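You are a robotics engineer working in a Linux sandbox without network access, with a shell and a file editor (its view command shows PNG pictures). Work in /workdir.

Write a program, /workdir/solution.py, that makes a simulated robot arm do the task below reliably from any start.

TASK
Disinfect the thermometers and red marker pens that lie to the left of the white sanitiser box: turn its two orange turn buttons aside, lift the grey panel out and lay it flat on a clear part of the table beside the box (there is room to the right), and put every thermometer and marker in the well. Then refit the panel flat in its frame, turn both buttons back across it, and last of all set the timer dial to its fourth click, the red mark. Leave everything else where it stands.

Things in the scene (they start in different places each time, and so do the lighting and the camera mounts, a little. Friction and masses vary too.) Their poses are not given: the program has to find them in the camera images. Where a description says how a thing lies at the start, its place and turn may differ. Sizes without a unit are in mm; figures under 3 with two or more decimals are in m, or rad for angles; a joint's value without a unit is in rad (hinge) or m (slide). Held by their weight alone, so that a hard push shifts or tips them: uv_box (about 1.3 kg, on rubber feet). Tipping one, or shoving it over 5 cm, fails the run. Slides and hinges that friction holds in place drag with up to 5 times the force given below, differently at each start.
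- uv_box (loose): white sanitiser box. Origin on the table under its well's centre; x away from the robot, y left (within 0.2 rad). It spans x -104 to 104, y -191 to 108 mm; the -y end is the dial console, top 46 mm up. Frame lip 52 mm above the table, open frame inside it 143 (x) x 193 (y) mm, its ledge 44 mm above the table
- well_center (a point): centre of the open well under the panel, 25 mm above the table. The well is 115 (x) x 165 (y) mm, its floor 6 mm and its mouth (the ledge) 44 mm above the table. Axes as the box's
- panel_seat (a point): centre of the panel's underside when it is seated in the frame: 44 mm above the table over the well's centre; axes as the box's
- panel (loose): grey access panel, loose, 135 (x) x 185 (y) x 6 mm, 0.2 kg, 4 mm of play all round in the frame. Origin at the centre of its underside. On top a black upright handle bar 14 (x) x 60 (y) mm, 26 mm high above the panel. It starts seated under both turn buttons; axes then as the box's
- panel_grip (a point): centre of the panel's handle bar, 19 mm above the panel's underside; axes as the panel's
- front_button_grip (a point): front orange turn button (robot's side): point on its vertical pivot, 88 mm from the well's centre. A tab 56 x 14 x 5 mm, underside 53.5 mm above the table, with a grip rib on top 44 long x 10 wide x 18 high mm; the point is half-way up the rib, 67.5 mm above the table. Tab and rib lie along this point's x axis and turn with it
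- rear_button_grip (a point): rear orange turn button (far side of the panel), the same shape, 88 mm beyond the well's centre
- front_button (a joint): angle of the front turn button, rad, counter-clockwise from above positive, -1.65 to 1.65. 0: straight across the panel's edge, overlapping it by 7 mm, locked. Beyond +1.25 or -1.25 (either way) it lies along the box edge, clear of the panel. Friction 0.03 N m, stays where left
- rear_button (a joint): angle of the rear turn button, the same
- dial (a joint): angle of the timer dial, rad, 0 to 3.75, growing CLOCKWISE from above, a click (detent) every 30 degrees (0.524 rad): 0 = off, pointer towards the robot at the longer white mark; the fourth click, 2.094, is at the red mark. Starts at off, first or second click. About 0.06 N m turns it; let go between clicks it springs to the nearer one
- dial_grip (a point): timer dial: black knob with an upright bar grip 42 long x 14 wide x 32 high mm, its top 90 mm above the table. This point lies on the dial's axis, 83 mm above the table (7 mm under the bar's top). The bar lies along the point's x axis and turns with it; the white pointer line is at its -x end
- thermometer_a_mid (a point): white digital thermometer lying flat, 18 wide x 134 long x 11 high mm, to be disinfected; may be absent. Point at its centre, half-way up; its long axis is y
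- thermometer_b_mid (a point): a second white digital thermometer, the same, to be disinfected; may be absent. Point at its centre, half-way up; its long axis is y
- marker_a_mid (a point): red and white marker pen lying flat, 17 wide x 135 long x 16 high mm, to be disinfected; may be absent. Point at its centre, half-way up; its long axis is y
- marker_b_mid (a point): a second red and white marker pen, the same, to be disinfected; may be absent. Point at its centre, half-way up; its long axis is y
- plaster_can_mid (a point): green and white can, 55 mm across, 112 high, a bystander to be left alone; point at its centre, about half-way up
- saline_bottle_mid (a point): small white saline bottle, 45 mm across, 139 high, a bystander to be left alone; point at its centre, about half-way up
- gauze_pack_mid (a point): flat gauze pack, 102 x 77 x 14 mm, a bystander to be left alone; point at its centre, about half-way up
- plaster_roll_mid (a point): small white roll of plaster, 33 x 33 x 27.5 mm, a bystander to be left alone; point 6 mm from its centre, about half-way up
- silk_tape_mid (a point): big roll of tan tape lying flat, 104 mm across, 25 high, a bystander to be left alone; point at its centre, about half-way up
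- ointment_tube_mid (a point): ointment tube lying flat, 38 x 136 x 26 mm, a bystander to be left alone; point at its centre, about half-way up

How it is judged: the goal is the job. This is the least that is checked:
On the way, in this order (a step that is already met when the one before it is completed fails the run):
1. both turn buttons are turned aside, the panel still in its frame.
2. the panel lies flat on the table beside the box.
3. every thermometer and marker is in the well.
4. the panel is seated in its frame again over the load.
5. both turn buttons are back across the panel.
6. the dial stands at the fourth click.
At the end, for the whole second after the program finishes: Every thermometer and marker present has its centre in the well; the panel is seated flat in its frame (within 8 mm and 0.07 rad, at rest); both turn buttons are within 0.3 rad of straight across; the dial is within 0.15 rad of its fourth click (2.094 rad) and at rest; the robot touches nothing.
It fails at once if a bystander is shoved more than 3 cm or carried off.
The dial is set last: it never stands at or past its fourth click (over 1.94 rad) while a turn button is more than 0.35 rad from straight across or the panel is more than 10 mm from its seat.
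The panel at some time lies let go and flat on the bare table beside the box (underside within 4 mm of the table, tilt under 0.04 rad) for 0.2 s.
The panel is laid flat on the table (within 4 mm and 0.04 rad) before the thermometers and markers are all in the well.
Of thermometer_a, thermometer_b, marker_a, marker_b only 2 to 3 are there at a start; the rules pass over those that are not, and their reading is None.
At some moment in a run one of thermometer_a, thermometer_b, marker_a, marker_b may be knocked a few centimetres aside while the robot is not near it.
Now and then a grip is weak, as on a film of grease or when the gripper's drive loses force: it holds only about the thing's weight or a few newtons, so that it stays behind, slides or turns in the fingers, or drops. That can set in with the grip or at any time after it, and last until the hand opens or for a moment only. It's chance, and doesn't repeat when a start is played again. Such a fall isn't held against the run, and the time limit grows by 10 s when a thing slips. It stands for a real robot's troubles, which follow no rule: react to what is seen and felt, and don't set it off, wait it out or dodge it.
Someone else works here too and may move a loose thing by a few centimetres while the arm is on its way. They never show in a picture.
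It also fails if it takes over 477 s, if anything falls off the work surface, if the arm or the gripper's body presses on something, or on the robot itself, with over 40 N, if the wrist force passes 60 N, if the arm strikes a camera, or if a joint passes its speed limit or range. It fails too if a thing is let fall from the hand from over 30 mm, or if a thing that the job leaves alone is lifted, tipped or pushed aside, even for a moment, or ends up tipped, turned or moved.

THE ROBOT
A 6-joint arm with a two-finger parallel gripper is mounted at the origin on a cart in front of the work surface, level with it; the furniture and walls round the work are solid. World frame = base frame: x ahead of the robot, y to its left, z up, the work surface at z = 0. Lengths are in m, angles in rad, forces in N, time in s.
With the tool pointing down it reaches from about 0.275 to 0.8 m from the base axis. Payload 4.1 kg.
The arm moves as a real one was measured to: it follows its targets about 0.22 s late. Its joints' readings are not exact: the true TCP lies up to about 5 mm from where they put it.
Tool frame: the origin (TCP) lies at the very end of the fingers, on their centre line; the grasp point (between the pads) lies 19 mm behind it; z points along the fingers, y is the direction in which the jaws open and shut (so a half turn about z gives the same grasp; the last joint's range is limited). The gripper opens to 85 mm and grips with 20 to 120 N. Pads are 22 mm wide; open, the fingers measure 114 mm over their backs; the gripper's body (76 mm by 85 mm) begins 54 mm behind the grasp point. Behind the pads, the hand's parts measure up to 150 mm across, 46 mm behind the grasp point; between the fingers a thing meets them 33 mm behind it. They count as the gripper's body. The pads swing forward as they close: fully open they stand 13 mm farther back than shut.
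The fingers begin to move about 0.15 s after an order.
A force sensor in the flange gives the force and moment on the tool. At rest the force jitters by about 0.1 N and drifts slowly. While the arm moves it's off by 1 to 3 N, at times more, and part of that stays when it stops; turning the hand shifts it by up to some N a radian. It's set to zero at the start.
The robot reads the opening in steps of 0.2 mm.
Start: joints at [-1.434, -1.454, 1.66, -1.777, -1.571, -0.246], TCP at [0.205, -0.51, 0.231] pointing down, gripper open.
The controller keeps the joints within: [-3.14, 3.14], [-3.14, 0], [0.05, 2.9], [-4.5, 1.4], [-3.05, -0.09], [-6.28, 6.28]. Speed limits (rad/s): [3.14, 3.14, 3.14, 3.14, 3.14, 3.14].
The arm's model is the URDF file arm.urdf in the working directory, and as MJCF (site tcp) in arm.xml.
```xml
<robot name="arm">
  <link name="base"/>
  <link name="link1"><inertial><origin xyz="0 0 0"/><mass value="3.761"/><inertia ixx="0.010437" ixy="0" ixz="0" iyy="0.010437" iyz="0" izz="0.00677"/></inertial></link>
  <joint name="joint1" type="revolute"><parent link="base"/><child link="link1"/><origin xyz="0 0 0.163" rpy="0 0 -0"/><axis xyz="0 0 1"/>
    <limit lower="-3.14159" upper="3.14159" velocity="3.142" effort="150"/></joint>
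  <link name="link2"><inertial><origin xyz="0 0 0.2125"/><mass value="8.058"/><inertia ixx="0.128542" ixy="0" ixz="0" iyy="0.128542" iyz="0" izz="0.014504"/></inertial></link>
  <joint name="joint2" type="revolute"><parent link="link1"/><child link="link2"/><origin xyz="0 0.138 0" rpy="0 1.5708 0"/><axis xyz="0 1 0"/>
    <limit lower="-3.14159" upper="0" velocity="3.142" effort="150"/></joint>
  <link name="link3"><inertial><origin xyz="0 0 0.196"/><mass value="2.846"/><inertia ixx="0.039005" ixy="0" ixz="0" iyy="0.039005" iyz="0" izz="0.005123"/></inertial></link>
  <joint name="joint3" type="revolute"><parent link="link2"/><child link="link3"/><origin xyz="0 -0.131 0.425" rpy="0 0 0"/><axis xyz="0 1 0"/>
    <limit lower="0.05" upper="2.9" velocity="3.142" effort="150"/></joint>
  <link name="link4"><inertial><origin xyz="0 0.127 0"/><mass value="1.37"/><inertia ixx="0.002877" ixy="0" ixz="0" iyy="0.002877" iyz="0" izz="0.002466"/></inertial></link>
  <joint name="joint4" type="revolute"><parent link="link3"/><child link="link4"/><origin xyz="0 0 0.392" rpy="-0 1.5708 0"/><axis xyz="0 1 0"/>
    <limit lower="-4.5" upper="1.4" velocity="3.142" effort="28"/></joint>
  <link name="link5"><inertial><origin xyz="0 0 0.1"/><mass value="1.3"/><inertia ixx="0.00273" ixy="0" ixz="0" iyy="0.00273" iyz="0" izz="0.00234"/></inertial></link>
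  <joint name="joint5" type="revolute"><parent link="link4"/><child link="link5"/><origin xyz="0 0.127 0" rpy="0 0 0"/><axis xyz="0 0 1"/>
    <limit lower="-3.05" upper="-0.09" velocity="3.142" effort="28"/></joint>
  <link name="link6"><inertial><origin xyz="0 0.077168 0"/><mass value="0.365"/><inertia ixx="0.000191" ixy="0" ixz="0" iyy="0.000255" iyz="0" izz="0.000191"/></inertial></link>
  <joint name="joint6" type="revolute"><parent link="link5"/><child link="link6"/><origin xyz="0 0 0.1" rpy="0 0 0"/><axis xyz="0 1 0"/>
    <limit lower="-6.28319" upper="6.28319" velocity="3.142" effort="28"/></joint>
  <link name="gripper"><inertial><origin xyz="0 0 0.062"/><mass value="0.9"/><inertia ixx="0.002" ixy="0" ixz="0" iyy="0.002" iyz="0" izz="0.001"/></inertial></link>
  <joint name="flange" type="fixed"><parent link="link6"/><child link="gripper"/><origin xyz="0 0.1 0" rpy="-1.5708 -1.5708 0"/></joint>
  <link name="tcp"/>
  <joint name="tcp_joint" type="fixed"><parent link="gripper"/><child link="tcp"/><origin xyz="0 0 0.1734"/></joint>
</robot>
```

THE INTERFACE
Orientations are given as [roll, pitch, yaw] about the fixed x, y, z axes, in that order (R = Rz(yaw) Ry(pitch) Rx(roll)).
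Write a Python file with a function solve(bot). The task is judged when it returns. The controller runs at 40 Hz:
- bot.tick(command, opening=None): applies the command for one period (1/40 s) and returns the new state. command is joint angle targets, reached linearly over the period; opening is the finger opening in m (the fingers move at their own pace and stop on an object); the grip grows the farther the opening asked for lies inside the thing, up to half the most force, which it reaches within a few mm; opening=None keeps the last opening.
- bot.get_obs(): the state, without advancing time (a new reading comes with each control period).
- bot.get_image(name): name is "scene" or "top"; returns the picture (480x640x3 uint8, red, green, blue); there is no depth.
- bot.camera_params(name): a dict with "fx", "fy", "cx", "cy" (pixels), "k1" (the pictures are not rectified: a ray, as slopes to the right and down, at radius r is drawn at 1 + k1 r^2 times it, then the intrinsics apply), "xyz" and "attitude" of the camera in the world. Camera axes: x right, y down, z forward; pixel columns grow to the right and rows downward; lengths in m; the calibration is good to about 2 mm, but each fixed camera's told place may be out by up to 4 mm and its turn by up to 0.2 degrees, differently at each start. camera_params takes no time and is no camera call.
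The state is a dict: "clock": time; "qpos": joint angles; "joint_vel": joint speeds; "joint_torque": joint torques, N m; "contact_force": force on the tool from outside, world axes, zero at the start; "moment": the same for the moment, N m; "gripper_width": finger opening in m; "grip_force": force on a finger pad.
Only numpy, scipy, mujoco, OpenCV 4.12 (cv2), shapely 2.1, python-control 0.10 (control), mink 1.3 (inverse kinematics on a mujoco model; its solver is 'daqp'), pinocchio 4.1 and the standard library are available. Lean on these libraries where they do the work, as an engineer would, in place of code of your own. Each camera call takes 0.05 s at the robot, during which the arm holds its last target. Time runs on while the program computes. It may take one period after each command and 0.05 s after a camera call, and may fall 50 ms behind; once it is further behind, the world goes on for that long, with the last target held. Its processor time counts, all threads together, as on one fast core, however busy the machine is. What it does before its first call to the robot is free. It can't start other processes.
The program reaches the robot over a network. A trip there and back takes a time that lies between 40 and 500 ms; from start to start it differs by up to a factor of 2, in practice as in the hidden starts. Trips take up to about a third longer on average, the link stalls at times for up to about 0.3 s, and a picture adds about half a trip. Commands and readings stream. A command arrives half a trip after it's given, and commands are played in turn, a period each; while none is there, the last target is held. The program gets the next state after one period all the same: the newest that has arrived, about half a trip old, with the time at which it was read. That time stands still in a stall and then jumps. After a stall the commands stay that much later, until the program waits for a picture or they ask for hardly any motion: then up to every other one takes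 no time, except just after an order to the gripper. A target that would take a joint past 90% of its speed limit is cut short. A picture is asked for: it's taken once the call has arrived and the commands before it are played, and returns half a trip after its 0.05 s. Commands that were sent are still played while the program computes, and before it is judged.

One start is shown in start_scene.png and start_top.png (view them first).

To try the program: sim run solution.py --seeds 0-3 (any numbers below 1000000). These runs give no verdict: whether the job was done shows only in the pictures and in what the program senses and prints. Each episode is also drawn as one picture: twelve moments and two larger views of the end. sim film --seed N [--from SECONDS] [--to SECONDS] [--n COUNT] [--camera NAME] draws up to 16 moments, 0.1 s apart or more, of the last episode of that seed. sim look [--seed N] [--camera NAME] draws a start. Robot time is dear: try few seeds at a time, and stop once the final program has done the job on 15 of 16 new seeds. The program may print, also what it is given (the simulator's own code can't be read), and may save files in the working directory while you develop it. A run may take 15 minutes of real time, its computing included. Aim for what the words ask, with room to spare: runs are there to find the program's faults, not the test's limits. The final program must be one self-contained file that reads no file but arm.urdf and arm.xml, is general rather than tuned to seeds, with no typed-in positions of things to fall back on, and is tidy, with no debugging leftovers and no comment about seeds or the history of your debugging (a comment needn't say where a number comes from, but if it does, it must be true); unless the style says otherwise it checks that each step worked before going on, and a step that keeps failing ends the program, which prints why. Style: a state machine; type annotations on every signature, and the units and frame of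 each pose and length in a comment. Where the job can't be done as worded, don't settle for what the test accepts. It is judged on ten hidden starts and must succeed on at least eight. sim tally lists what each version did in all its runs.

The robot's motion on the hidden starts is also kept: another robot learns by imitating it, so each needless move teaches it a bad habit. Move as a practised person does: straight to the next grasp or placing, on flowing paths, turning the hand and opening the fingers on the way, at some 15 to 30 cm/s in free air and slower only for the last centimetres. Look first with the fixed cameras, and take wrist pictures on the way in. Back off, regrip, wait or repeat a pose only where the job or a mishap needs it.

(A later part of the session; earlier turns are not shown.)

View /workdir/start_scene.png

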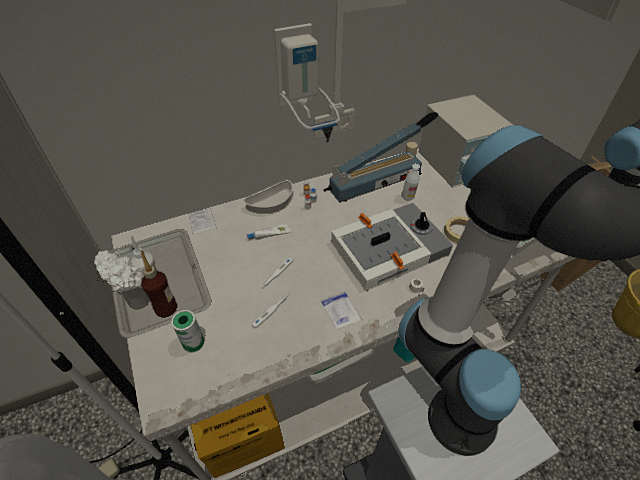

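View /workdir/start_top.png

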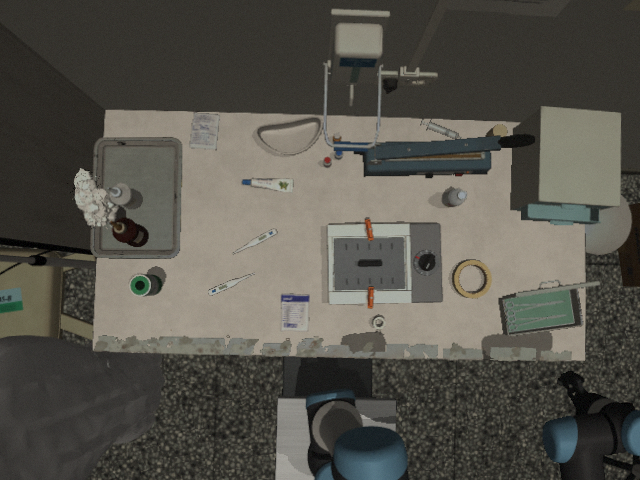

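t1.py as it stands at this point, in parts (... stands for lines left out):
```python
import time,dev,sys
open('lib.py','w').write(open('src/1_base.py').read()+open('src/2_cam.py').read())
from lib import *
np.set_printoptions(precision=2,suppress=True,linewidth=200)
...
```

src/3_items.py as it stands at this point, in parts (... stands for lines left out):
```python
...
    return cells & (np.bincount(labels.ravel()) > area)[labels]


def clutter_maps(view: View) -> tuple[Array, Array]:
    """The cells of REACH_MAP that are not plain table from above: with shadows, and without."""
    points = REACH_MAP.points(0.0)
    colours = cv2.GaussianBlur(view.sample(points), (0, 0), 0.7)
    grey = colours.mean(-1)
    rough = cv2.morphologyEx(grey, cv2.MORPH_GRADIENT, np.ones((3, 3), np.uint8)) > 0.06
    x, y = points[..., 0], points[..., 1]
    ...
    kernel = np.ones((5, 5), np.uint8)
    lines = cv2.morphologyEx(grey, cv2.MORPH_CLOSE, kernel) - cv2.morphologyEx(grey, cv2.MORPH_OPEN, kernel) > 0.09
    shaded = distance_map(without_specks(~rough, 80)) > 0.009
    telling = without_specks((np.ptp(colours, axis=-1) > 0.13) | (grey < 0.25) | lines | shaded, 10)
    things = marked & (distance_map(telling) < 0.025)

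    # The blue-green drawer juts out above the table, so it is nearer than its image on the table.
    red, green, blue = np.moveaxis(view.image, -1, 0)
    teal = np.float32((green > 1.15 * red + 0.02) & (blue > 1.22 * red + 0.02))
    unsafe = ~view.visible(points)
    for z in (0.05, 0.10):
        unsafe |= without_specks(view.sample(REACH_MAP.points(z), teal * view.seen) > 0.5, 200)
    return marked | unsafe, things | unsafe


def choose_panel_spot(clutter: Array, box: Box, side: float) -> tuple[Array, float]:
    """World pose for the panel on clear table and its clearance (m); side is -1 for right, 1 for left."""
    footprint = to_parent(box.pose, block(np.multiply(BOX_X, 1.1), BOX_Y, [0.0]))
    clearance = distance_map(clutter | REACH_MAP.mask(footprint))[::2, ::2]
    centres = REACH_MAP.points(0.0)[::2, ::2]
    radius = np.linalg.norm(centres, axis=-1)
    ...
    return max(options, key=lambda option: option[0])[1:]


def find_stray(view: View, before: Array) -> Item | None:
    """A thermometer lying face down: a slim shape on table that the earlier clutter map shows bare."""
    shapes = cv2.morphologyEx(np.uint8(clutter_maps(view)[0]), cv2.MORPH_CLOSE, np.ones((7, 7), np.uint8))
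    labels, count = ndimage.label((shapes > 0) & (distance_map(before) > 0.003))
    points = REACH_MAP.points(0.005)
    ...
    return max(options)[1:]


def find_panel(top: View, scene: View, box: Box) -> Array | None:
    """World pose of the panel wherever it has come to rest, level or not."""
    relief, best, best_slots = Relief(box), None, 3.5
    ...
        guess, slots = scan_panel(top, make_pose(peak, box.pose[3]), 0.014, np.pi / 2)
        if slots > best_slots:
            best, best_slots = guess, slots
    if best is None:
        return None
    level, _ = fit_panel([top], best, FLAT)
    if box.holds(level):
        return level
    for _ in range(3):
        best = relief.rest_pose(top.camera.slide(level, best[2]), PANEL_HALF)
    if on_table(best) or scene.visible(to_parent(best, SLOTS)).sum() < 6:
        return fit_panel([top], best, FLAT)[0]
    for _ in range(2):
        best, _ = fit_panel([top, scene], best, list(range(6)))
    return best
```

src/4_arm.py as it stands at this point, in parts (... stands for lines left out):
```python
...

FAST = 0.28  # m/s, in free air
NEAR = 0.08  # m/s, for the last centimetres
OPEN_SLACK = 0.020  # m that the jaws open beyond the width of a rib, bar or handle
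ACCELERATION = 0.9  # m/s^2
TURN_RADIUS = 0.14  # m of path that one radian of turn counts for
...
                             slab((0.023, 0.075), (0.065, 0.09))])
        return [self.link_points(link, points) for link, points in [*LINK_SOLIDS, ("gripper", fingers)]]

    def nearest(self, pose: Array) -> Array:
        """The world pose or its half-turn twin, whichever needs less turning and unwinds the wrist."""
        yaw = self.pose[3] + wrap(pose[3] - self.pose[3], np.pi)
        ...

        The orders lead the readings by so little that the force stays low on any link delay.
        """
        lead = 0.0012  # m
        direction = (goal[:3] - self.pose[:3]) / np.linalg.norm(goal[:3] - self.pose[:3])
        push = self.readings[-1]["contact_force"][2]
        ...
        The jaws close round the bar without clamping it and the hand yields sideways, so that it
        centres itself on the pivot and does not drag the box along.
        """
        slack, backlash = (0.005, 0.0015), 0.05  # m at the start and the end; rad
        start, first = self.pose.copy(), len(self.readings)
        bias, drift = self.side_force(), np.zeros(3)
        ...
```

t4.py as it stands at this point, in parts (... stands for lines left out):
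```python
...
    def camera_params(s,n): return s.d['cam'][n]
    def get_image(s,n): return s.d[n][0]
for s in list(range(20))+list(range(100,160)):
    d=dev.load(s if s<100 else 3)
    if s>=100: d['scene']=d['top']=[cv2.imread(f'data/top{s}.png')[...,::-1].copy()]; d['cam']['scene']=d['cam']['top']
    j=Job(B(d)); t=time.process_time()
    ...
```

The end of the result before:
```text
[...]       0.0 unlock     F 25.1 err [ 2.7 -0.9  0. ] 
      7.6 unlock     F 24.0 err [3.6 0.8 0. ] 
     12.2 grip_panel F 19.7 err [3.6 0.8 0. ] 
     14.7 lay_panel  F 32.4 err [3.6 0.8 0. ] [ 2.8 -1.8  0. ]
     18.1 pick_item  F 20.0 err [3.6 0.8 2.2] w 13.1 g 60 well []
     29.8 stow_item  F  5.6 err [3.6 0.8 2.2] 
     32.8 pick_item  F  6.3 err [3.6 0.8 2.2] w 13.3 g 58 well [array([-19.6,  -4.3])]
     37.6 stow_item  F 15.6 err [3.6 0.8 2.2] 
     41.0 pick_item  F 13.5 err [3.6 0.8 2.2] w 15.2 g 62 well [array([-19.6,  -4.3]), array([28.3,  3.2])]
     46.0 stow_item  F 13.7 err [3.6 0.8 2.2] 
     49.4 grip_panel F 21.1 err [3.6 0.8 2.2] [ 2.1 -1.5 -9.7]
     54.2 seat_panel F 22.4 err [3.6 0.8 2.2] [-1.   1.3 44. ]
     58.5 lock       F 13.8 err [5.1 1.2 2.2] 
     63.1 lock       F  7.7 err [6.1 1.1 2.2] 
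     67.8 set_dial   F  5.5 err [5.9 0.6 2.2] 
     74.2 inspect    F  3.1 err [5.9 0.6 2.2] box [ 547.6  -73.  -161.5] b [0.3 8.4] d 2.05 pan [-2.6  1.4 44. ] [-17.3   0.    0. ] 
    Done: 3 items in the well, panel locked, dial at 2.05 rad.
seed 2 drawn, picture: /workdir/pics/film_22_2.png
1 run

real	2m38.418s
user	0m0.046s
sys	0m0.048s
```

```bash
cd /workdir; cat > plot.py <<'E'
import pickle,numpy as np,matplotlib.pyplot as P,dev,sys,cv2
L,pics=pickle.load(open(f'data/run_{sys.argv[1]}.pkl','rb'))
t=L[:,0]
f,a=P.subplots(5,figsize=(20,12),sharex=True)
a[0].plot(t,L[:,[3,8]]);a[0].plot(t,L[:,4]/20);a[1].plot(t,L[:,[5,9]]);a[1].set_ylim(0,.045);a[2].plot(t,L[:,10]);a[3].plot(t,L[:,11:14]);a[4].plot(t,L[:,14:17])
for x in a:x.grid()
P.tight_layout();P.savefig('m.png')
o=[]
for p in pics:
    im=p['im'][130:380,100:600].copy(); cv2.putText(im,p['state'],(5,20),0,.6,(255,255,0),2);o.append(im)
o+=[o[0]*0]*(-len(o)%4)
dev.save('m2.png',np.vstack([np.hstack(o[i:i+4]) for i in range(0,len(o),4)]))
E
python3 plot.py 2
```

View /workdir/m.png

View /workdir/m2.png

View /workdir/pics/film_22_2.png

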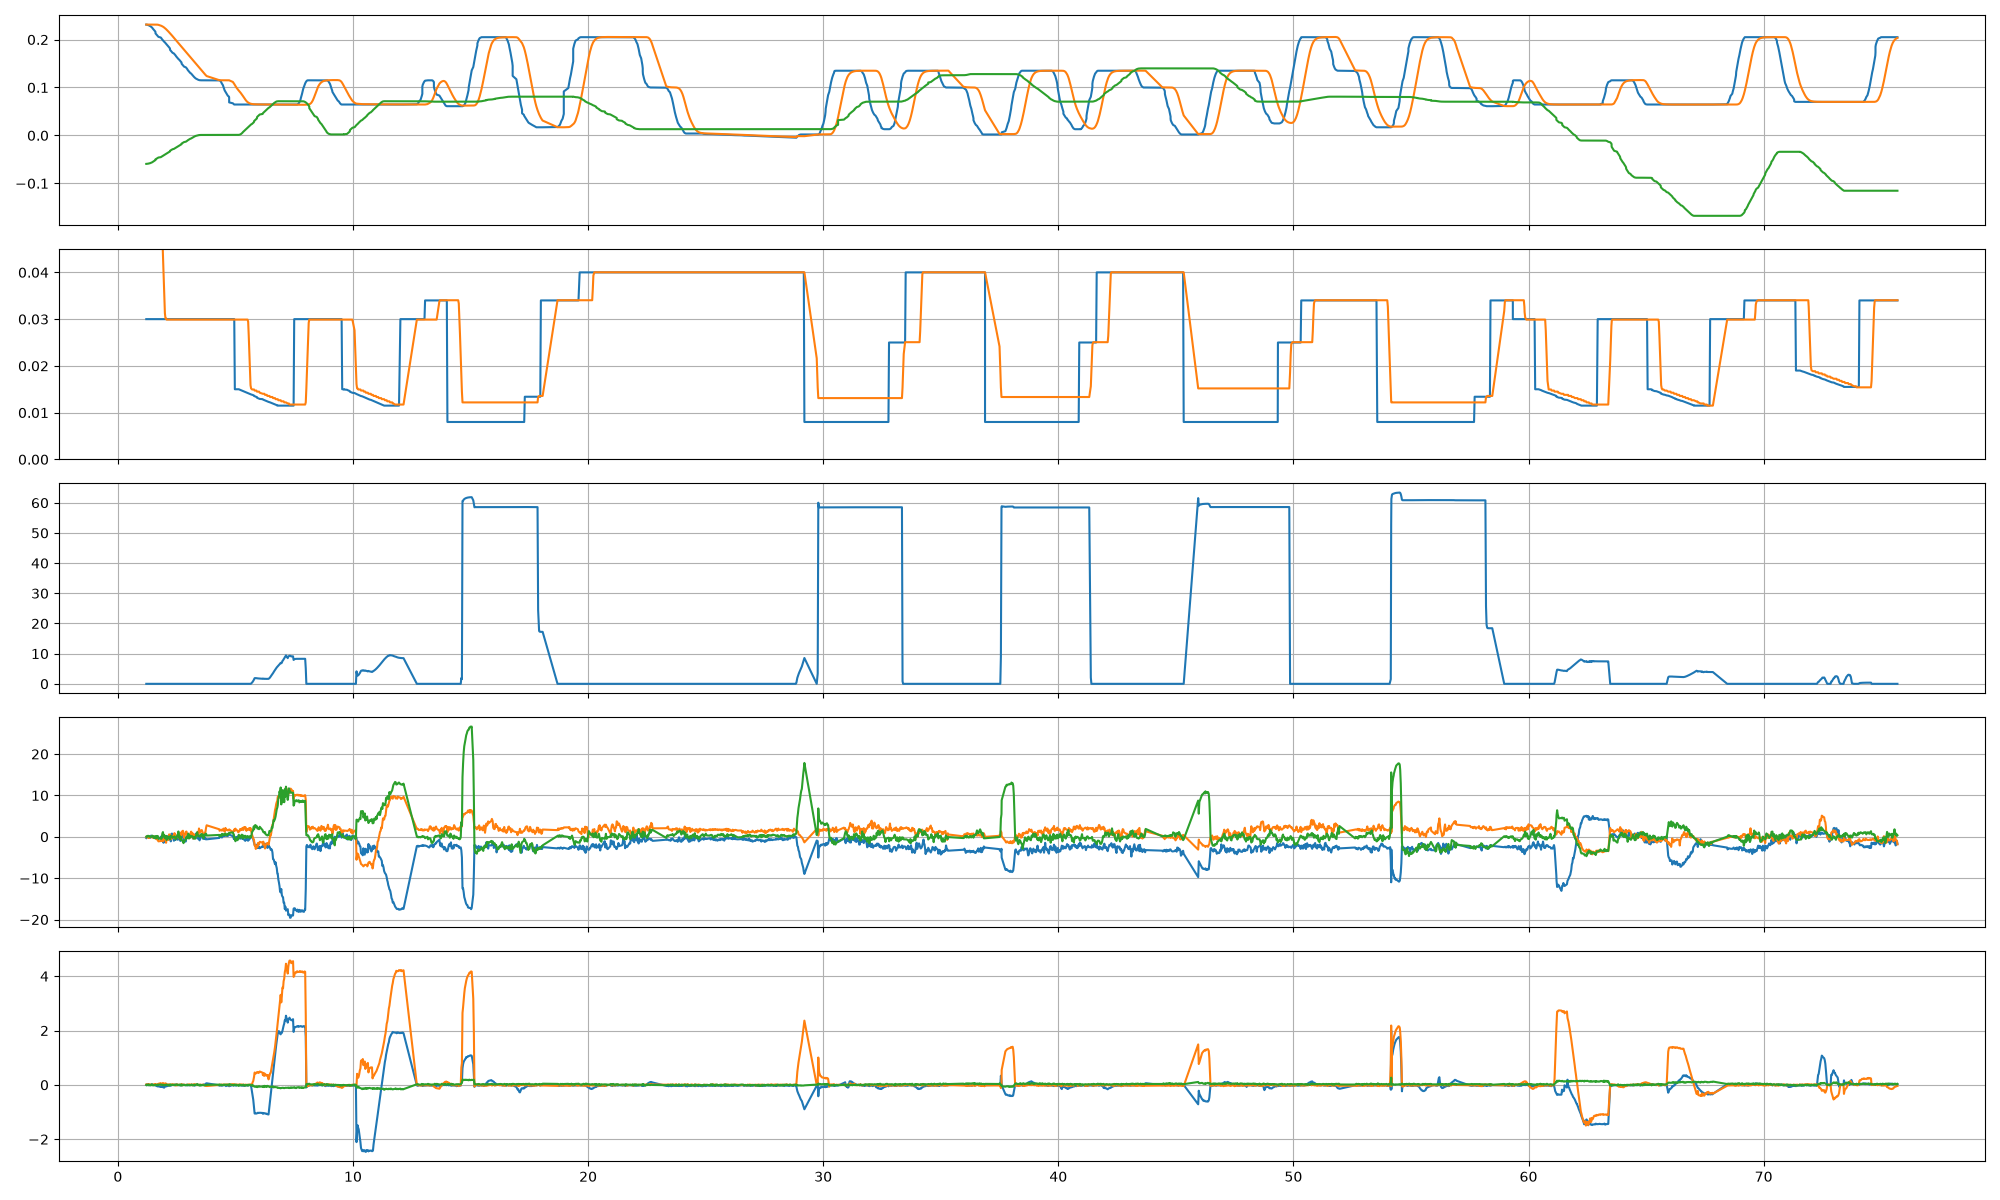

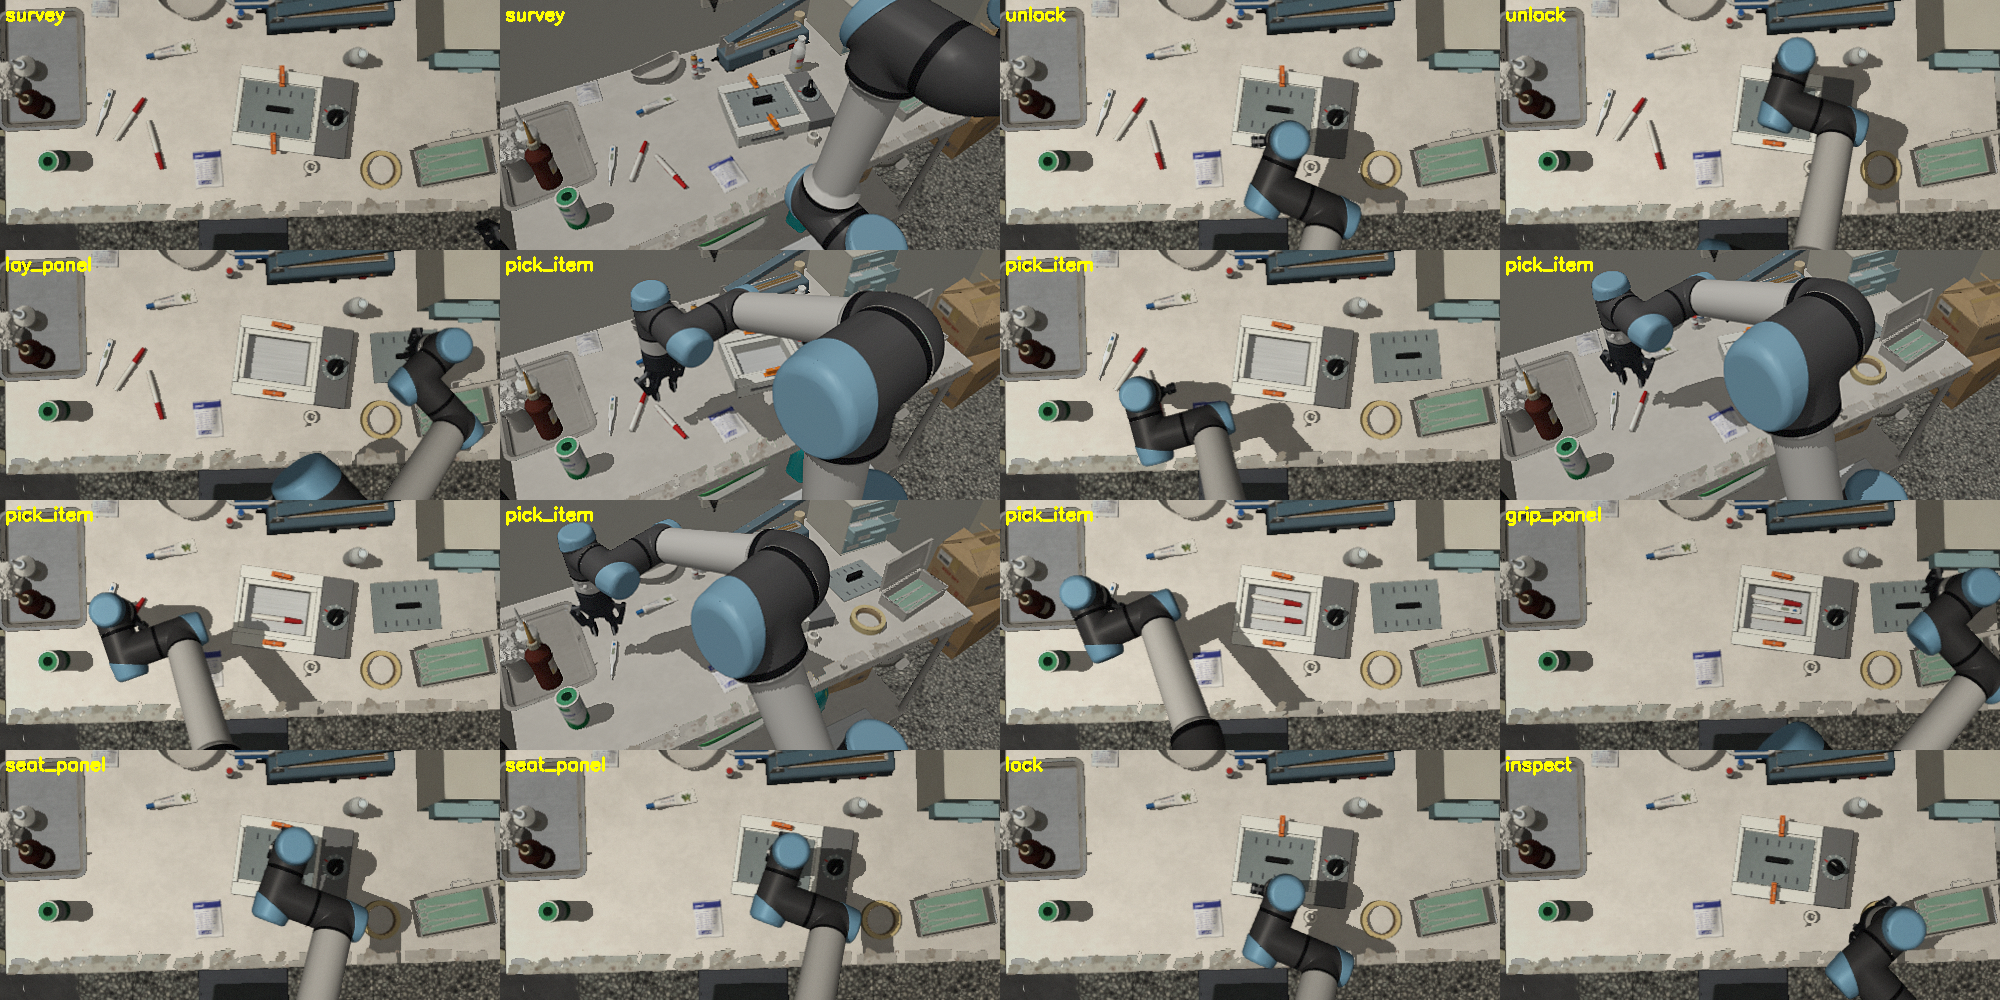

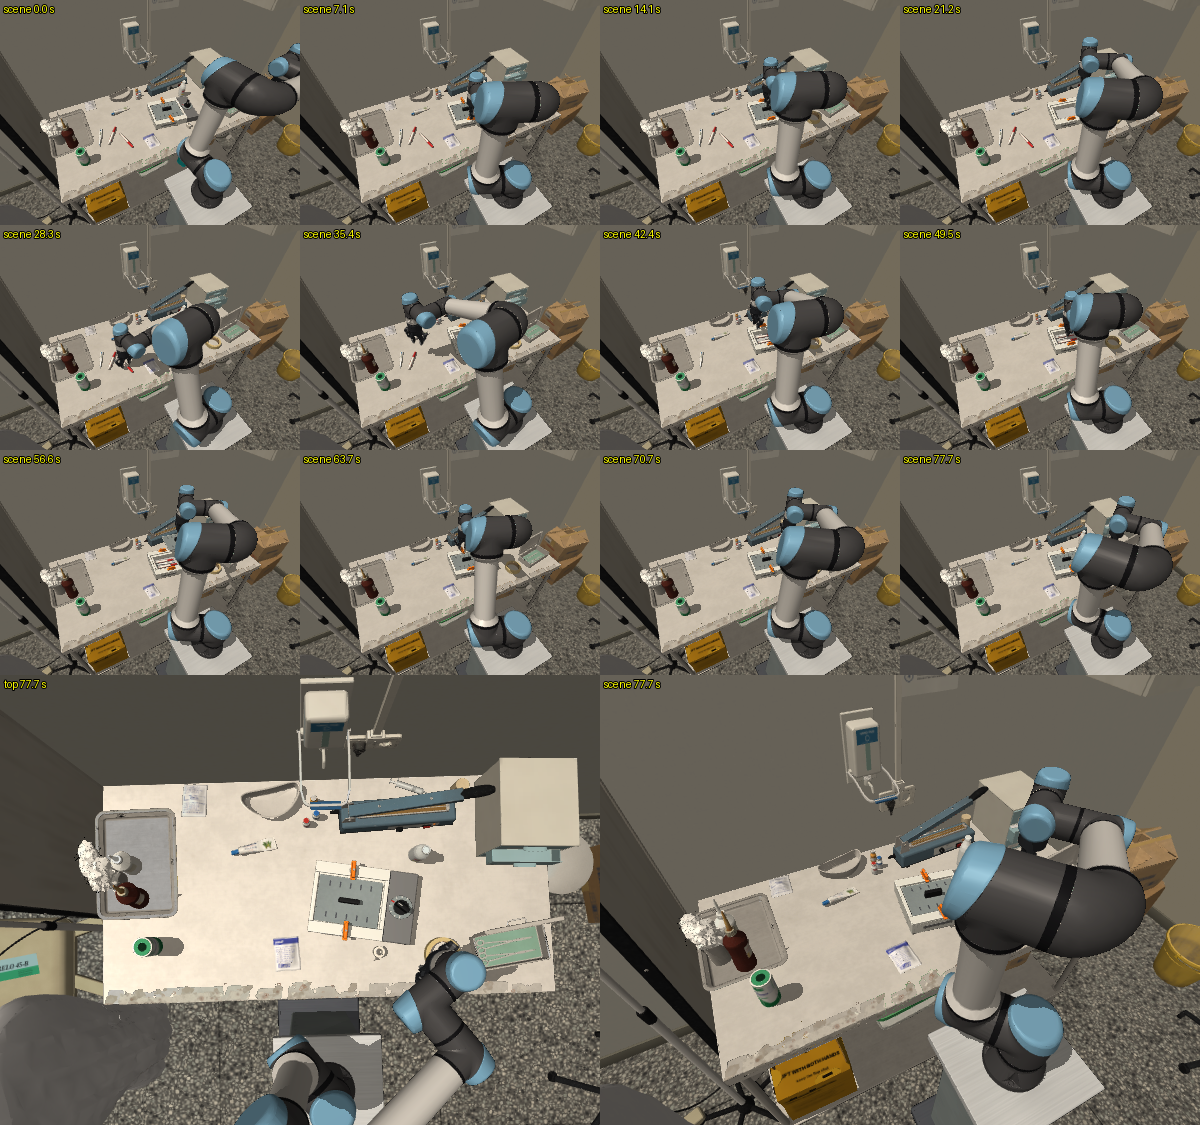

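```bash
cd /workdir; for s in 111 115 130 146; do sim run grab.py --seeds $s | head -1; mv data/last.pkl data/s$s.pkl; done
python3 - <<'E'
def sub(p,*pairs):
    s=open(p).read()
    for a,b in pairs:
        assert a in s,(p,a); s=s.replace(a,b)
    open(p,'w').write(s)
def between(p,a,b):
    s=open(p).read(); i=s.index(a); return s[i:s.index(b,i)] if b else s[i:]
open('ed.py','w').write('''def sub(p,*pairs):
    s=open(p).read()
    for a,b in pairs:
        assert a in s,(p,a); s=s.replace(a,b)
    open(p,'w').write(s)
def between(p,a,b):
    s=open(p).read(); i=s.index(a); return s[i:s.index(b,i)] if b else s[i:]
''')
p='src/2_cam.py'
sub(p,(between(p,'    Also returns how many slots','    light = np.log(cv2.Gauss'),'''    Also returns a score: about the number of slots recognised, less if the handle is out of place.
    """
    across = np.array([-1.0, 0.0, 1.0])
    pattern = np.array([slot + block([x], 0.007 * across, [0.0]) for x in (-0.004, 0.004) for slot in SLOTS]
                       + [block(0.024 * across, [y], [HANDLE_TOP / 2]) for y in (-0.02, 0.02, -0.048, 0.048)])

    def slots_seen(light: Array) -> Array:
        depth = np.minimum(light[..., 0], light[..., 2]) - light[..., 1]
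        even = depth - 0.5 * np.abs(light[..., 0] - light[..., 2])
        slots = np.tanh(np.maximum(np.minimum(even[:, :10], even[:, 10:20]), 0) / 0.1)
        misplaced = (depth[:, 20:22] < 0.1).sum(1) + (depth[:, 22:] > 0.8).sum(1)
        return np.nansum(1.3 * slots - 0.3, axis=1) - 3 * misplaced

'''),
('def fit_panel(views: Sequence[View], guess: Array, free: Sequence[int]) -> tuple[Array, float]:','def fit_panel(view: View, guess: Array, free: list[int]) -> Array:'),
("world pose; also the quality of the match (0 to 1).\"\"\"\n    def build(params: Array) -> Array","world pose.\"\"\"\n    def build(params: Array) -> Array"),
(between(p,'    regions = [(view.camera, dark_marks','def cap_offset'),'''    params, _ = fit_model(lambda p: placed(build(p), PANEL_PARTS), guess[free], steps[free],
                          view.camera, dark_marks(view, 15)[..., None], view.mask(face) & view.seen)
    return build(params)


'''),('0.007, 0.01, 0.01])','0.007])'),
('[(view.camera, view.image, region)]','view.camera, view.image, region'),('[(view.camera, blueness[..., None], region)]','view.camera, blueness[..., None], region'),
(between(p,'def fit_model','# ------'),'''def fit_model(model: Callable[[Array], list[Part]], guess: Array, steps: Array,
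              camera: Camera, image: Array, region: Array, rounds: int = 10) -> tuple[Array, float]:
    """Adjust the parameters of a model (m, world) until it matches a region of an image.

    Its colours are solved for on the way, so the lighting does not matter. steps are parameter
    changes that move it by a fraction of a pixel. Also returns the share of contrast explained.
    """
    params, explained = np.array(guess, float), 0.0
    pixels, observed = np.argwhere(region)[:, ::-1].astype(np.float32), image[region]
    if len(pixels) < 100:
        return params, explained
    weight = np.ones((len(pixels), 1), np.float32)
    for _ in range(rounds):
        shares = coverage(camera, model(params), pixels)
        weighted = (shares * weight).T
        colours = np.linalg.solve(weighted @ shares + 1e-3 * np.eye(len(weighted)), weighted @ observed)
        error = observed - shares @ colours
        explained = 1 - np.abs(error).mean() / (np.abs(observed - observed.mean(0)).mean() + 1e-6)
        weight = 1 / (1 + (error ** 2).sum(1, keepdims=True) / 0.3 ** 2)
        slopes = np.array([((coverage(camera, model(params + step), pixels) - shares) @ colours).ravel()
                           for step in np.diag(steps)])
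        normal = (slopes * np.repeat(weight, observed.shape[1])) @ slopes.T + 1e-3 * np.eye(len(steps))
        change = np.clip(np.linalg.solve(normal, slopes @ (weight * error).ravel()), -8, 8)
        params += change * steps
        if np.abs(change).max() < 0.2:
            break
    return params, float(explained)


'''))
p='src/3_items.py'
sub(p,('def find_panel(top: View, scene: View, box: Box) -> Array | None:','def find_panel(top: View, box: Box) -> Array:'),
(between(p,'    if best is None:\n        return None',None),'''    if best is None:
        raise Setback("the panel cannot be found")
    panel = fit_panel(top, best, FLAT)
    if not box.holds(panel):
        for _ in range(4):
            resting = relief.rest_pose(panel, PANEL_HALF)
            resting[:2] = top.camera.slide(panel, resting[2])[:2]
            panel = fit_panel(top, scan_panel(top, resting, 0.006, 0.05)[0], FLAT)
    return panel


'''),
('def clutter_maps(view: View)','def clutter_maps(view: View, box: Box)'),
('''with shadows, and without."""''','''with shadows, and without.

    The second map leaves out the box as well.
    """'''),
('''    things = marked & (distance_map(telling) < 0.025)
''','''    own = view.sample(points, np.uint8(view.mask(*[part for part, _ in box.parts()]))) > 0
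    own = distance_map(own | REACH_MAP.mask(box.footprint())) < 0.007
    things = marked & ~own & (distance_map(without_specks(telling & ~own, 10)) < 0.025)
'''),
('telling = without_specks((np.ptp(colours, axis=-1) > 0.13) | (grey < 0.25) | lines | shaded, 10)','telling = (np.ptp(colours, axis=-1) > 0.13) | (grey < 0.25) | lines | shaded'),
('teal * view.seen) > 0.5, 200)','teal * view.seen) > 0.5, 200) & ~own'),
('def find_stray(view: View, before','def find_stray(view: View, box: Box, before'),('clutter_maps(view)[0]','clutter_maps(view, box)[0]'),
('''    footprint = to_parent(box.pose, block(np.multiply(BOX_X, 1.1), BOX_Y, [0.0]))
''',''),('REACH_MAP.mask(footprint)','REACH_MAP.mask(box.footprint(0.005))'))
sub('src/2_cam.py',('''    def holds(self''','''    def footprint(self, margin: float = 0.0) -> Array:
        """Corners (m, world) of the table area it stands on, grown by margin (m)."""
        return to_parent(self.pose, block(np.add(BOX_X, (-margin, margin)), np.add(BOX_Y, (-margin, margin)), [0.0]))

    def holds(self'''))
p='src/4_arm.py'
sub(p,('OPEN_SLACK = 0.020  # m that the jaws open beyond the width of a rib, bar or handle','BAR_OPENING = 0.032  # m, to pass over a rib, the handle or the dial\'s bar'),
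(between(p,'    def nearest','    def step'),'''    def nearest(self, pose: Array, turn: float = 0.0) -> Array:
        """The world pose or its half-turn twin: the nearer, if the wrist has range for a further turn (rad)."""
        yaw = self.pose[3] + wrap(pose[3] - self.pose[3], np.pi)
        if max(abs(yaw), abs(yaw + turn)) > 5.0:
            yaw -= np.copysign(np.pi, yaw)
        return make_pose(pose[:3], yaw, pose[4:])

'''),('lead = 0.0012','lead = 0.0013'),
(between(p,'        slack, backlash =',None),'''        wide, snug, backlash = bar + 0.005, bar + 0.0015, 0.06  # m, m, rad
        start, first, bias = self.pose.copy(), len(self.readings), self.side_force()
        drift = np.zeros(3)  # m, world
        path = plan_path(start, [Waypoint(start + make_pose([0, 0, 0], angle + np.sign(angle) * backlash), 0.13)])
        self.hold(0.2, wide)
        for tick in range(len(path) + int(1.5 / PERIOD)):
            push = self.side_force() - bias
            if (self.pose[:3] - self.position()) @ push < 0.0007 * np.linalg.norm(push):  # never far ahead
                drift += np.clip(0.0004 * push, -0.004, 0.004) * PERIOD
            narrowing = (wide - snug) / len(path) if np.linalg.norm(push) < 15 else 0.0
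            pose, _ = path[min(tick, len(path) - 1)]
            self.step(pose + make_pose(drift, 0.0), max(self.opening - narrowing, snug))
            if tick >= len(path) and self.arrived():
                break
        touched = max(reading["grip_force"] for reading in self.readings[first:]) > 0.2
        followed = self.width < self.opening + 0.0012
        self.hold(0.15, BAR_OPENING)
        if not (touched and followed):
            raise Setback("it turned in the fingers" if touched else "the fingers felt nothing to turn")
        self.correct(-drift)


'''))
p='src/5_job.py'
sub(p,('HANDLE_WIDTH + OPEN_SLACK)','BAR_OPENING)'),('        opening = RIB_WIDTH + OPEN_SLACK\n',''),('        opening = HANDLE_WIDTH + OPEN_SLACK\n',''),
('HOP_Z), opening=opening))','HOP_Z), opening=BAR_OPENING))'),('self.route(grip, HOP_Z, opening)','self.route(grip, HOP_Z, BAR_OPENING)'),('else TRAVEL_Z, opening)','else TRAVEL_Z, BAR_OPENING)'),('DIAL_WIDTH + OPEN_SLACK','BAR_OPENING'),
('''        grip = self.arm.nearest(self.box.button_pose(index, self.box.buttons[index], BUTTON_GRIP_Z))''','''        turn = angle - self.box.buttons[index]
        grip = self.arm.nearest(self.box.button_pose(index, self.box.buttons[index], BUTTON_GRIP_Z), turn)'''),('twist(angle - self.box.buttons[index],','twist(turn,'),
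('''        grip = self.arm.nearest(self.box.dial_pose(self.box.dial, DIAL_GRIP_Z))''','''        turn = self.box.dial - DIAL_GOAL
        grip = self.arm.nearest(self.box.dial_pose(self.box.dial, DIAL_GRIP_Z), turn)'''),('twist(self.box.dial - DIAL_GOAL,','twist(turn,'),
('''        return on_table(self.panel) and not self.things[under].any()''','''        return on_table(self.panel) and not (self.things | REACH_MAP.mask(self.box.footprint(0.006)))[under].any()'''),
('fit_panel([top], pose, FLAT if turn else [0, 1])[0]','fit_panel(top, pose, FLAT if turn else [0, 1])'),
(between(p,'        own = REACH_MAP','        for clutter, side'),'''        items = np.any([REACH_MAP.mask(item.solid(0.012)) for item in self.waiting], axis=0)
        marked, things = clutter_maps(top, self.box)
        self.marked, self.things = marked & ~items, things & ~items
        fingers = slab((0.025, 0.036), [0.0])
        finger_room = np.any([REACH_MAP.mask(np.vstack([item.solid(0.003), to_parent(item.pose, fingers)]))
                              for item in self.waiting], axis=0)
'''),
('''            self.panel = self.track_panel(top, self.panel, 0.008, 0.03)
''','''            try:
                self.panel = self.track_panel(top, self.panel, 0.004, 0.03)
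            except Setback:
                self.panel = self.track_panel(top, self.panel, 0.06, 0.5)
'''),
('''        if unsure and self.arm.feel_towards(goal):
            self.arm.step(raised(self.arm.pose, 0.004))
''','''        if unsure and self.arm.feel_towards(goal):
            self.arm.move(Waypoint(raised(self.arm.pose, 0.004), NEAR))
'''),
('''        self.confirm_grip((0.011, 0.016))''','''        self.arm.hold(SETTLE)
        self.confirm_grip((0.0105, 0.016))'''),
('''        arm.hold(0.1)
        arm.step(opening''','''        arm.hold(SETTLE)
        arm.step(opening'''),('at_height(grip, 0.004))','at_height(grip, 0.003))'),
('LANE_X =','SETTLE = 0.175  # s for the lagging arm to come to rest before the fingers act\nLANE_X ='),
('''        top, scene = self.look("top"), self.look("scene")
        turned''','''        top = self.look("top")
        turned'''),(between(p,'        panel = find_panel','\n        relief, self.w'),'        self.panel = find_panel(top, self.box)\n'),('find_stray(top, self.marked)','find_stray(top, self.box, self.marked)'))
E
sed -i 's/d=dev.load(s if s<100 else 3)/real=os.path.exists(f"data\/s{s}.pkl"); d=dev.load(s if real else 3)/; s/if s>=100:/if not real:/' t4.py
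cat >> t4.py <<'E'
out=[]
for s in (111,115,130,146,11,2):
    j=Job(B(dev.load(s)))
    try: j.survey()
    except Setback: pass
    v=j.look('top'); im=(v.sample(REACH_MAP.points(0.))*190).clip(0,255).astype('u1'); cv2.drawContours(im,cv2.findContours(j.things.astype('u1'),1,1)[0],-1,(255,0,255))
    px=lambda p:tuple(int(a) for a in ((p[1]+.66)/.002,(p[0]-.22)/.002))
    cv2.polylines(im,[np.array([px(p) for p in to_parent(j.spot,slab(PANEL_HALF,[0]))])[[0,1,3,2]]],True,(255,255,0),1); out.append(cv2.resize(im[::-1,::-1],None,fx=1.5,fy=1.5))
dev.save('m.png',np.vstack([np.hstack(out[i:i+2]) for i in (0,2,4)]))
for s in range(20):
    j=Job(B(dev.load(s))); j.survey(); j.bot.tick=lambda *a:dict(j.bot.get_obs(),gripper_width=.013,clock=1); R=[]
    for r in(.038,0):
        j.arm.move(Waypoint(raised(j.panel_grip(j.box.seat()),r),opening=.013)); R+=[int(j.look(n).visible(to_parent(raised(j.box.seat(),r),SLOTS)).sum()) for n in('top','scene')]
    print(s,j.box.pose[FLAT].round(2),R)
E
OMP_NUM_THREADS=1 python3 t4.py
```

View /workdir/m.png

```text
seed 111: ran (2.71 s)
seed 115: ran (2.27 s)
seed 130: ran (2.44 s)
seed 146: ran (2.61 s)
0 3 (3, 3) [ 0.56 -0.37 -0.2 ] [(2, 40, 10), (8, 40, 10), (8, 40, 10)] 0.55 0.04
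1 3 (3, 3) [ 0.57 -0.25  0.07] [(2, 40, 10), (2, 40, 10), (8, 40, 10)] 0.62 0.05
2 3 (4, 3) [ 0.55 -0.42  0.05] [(2, 40, 10), (-13, 40, 10), (8, 40, 10)] 0.52 0.04
3 3 (3, 3) [ 0.58 -0.36  0.45] [(2, 28, 6), (2, 40, 10), (8, 40, 10)] 0.61 0.04
10 3 (3, 3) [ 0.55 -0.4  -0.03] [(2, 40, 10), (28, 40, 10), (-7, 34, 6)] 0.64 0.04
111 2 (2, 2) [0.53 0.13 0.07] [(8, 40, 10), (8, 40, 10)] 0.54 0.03
112 2 (2, 2) [ 0.54 -0.28 -0.19] [(2, 40, 10), (-2, 34, 6)] 0.51 0.03
115 3 (3, 3) [0.53 0.45 1.17] [(2, 40, 10), (2, 40, 10), (8, 40, 10)] 0.51 0.04
130 3 (3, 3) [ 0.61  0.42 -1.19] [(2, 40, 10), (2, 40, 10), (8, 40, 10)] 0.58 0.04
141 3 (3, 3) [ 0.52 -0.34 -0.15] [(2, 40, 10), (-13, 28, 6), (8, 40, 10)] 0.59 0.05
145 3 (3, 3) [ 0.55 -0.33 -0.05] [(7, 34, 0), (2, 40, 10), (43, 40, 10)] 0.53 0.04
146 3 (3, 3) [ 0.27  0.65 -0.06] [(2, 40, 10), (8, 40, 10), (8, 40, 10)] 0.65 0.04
150 3 (3, 3) [ 0.55 -0.23 -0.02] [(2, 40, 10), (-7, 40, 3), (8, 40, 10)] 0.64 0.04
0 [ 0.6  -0.04 -0.2 ] [2, 6, 2, 7]
1 [0.55 0.08 0.18] [3, 7, 3, 7]
2 [ 0.55 -0.07 -0.16] [3, 5, 3, 6]
3 [0.57 0.12 0.03] [2, 7, 1, 7]
4 [ 0.52  0.14 -0.17] [2, 8, 2, 8]
5 [ 0.52  0.08 -0.09] [3, 7, 4, 7]
6 [ 0.6   0.05 -0.05] [2, 7, 2, 7]
7 [ 0.52  0.03 -0.11] [2, 7, 2, 7]
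8 [ 0.56 -0.04  0.12] [2, 6, 2, 7]
9 [0.55 0.06 0.11] [2, 7, 2, 7]
10 [ 0.6  -0.07 -0.14] [2, 6, 2, 7]
11 [ 0.54  0.08 -0.19] [2, 7, 2, 7]
12 [ 0.55  0.1  -0.13] [1, 7, 1, 7]
13 [ 0.58  0.11 -0.1 ] [1, 7, 1, 7]
14 [ 0.52 -0.1   0.15] [2, 5, 2, 6]
15 [ 0.59  0.04 -0.18] [3, 7, 2, 7]
16 [ 0.57  0.08 -0.06] [1, 7, 1, 7]
17 [ 0.55  0.04 -0.05] [3, 7, 3, 7]
18 [ 0.57  0.11 -0.17] [1, 8, 1, 8]
19 [ 0.52 -0.06 -0.17] [3, 6, 3, 6]
```

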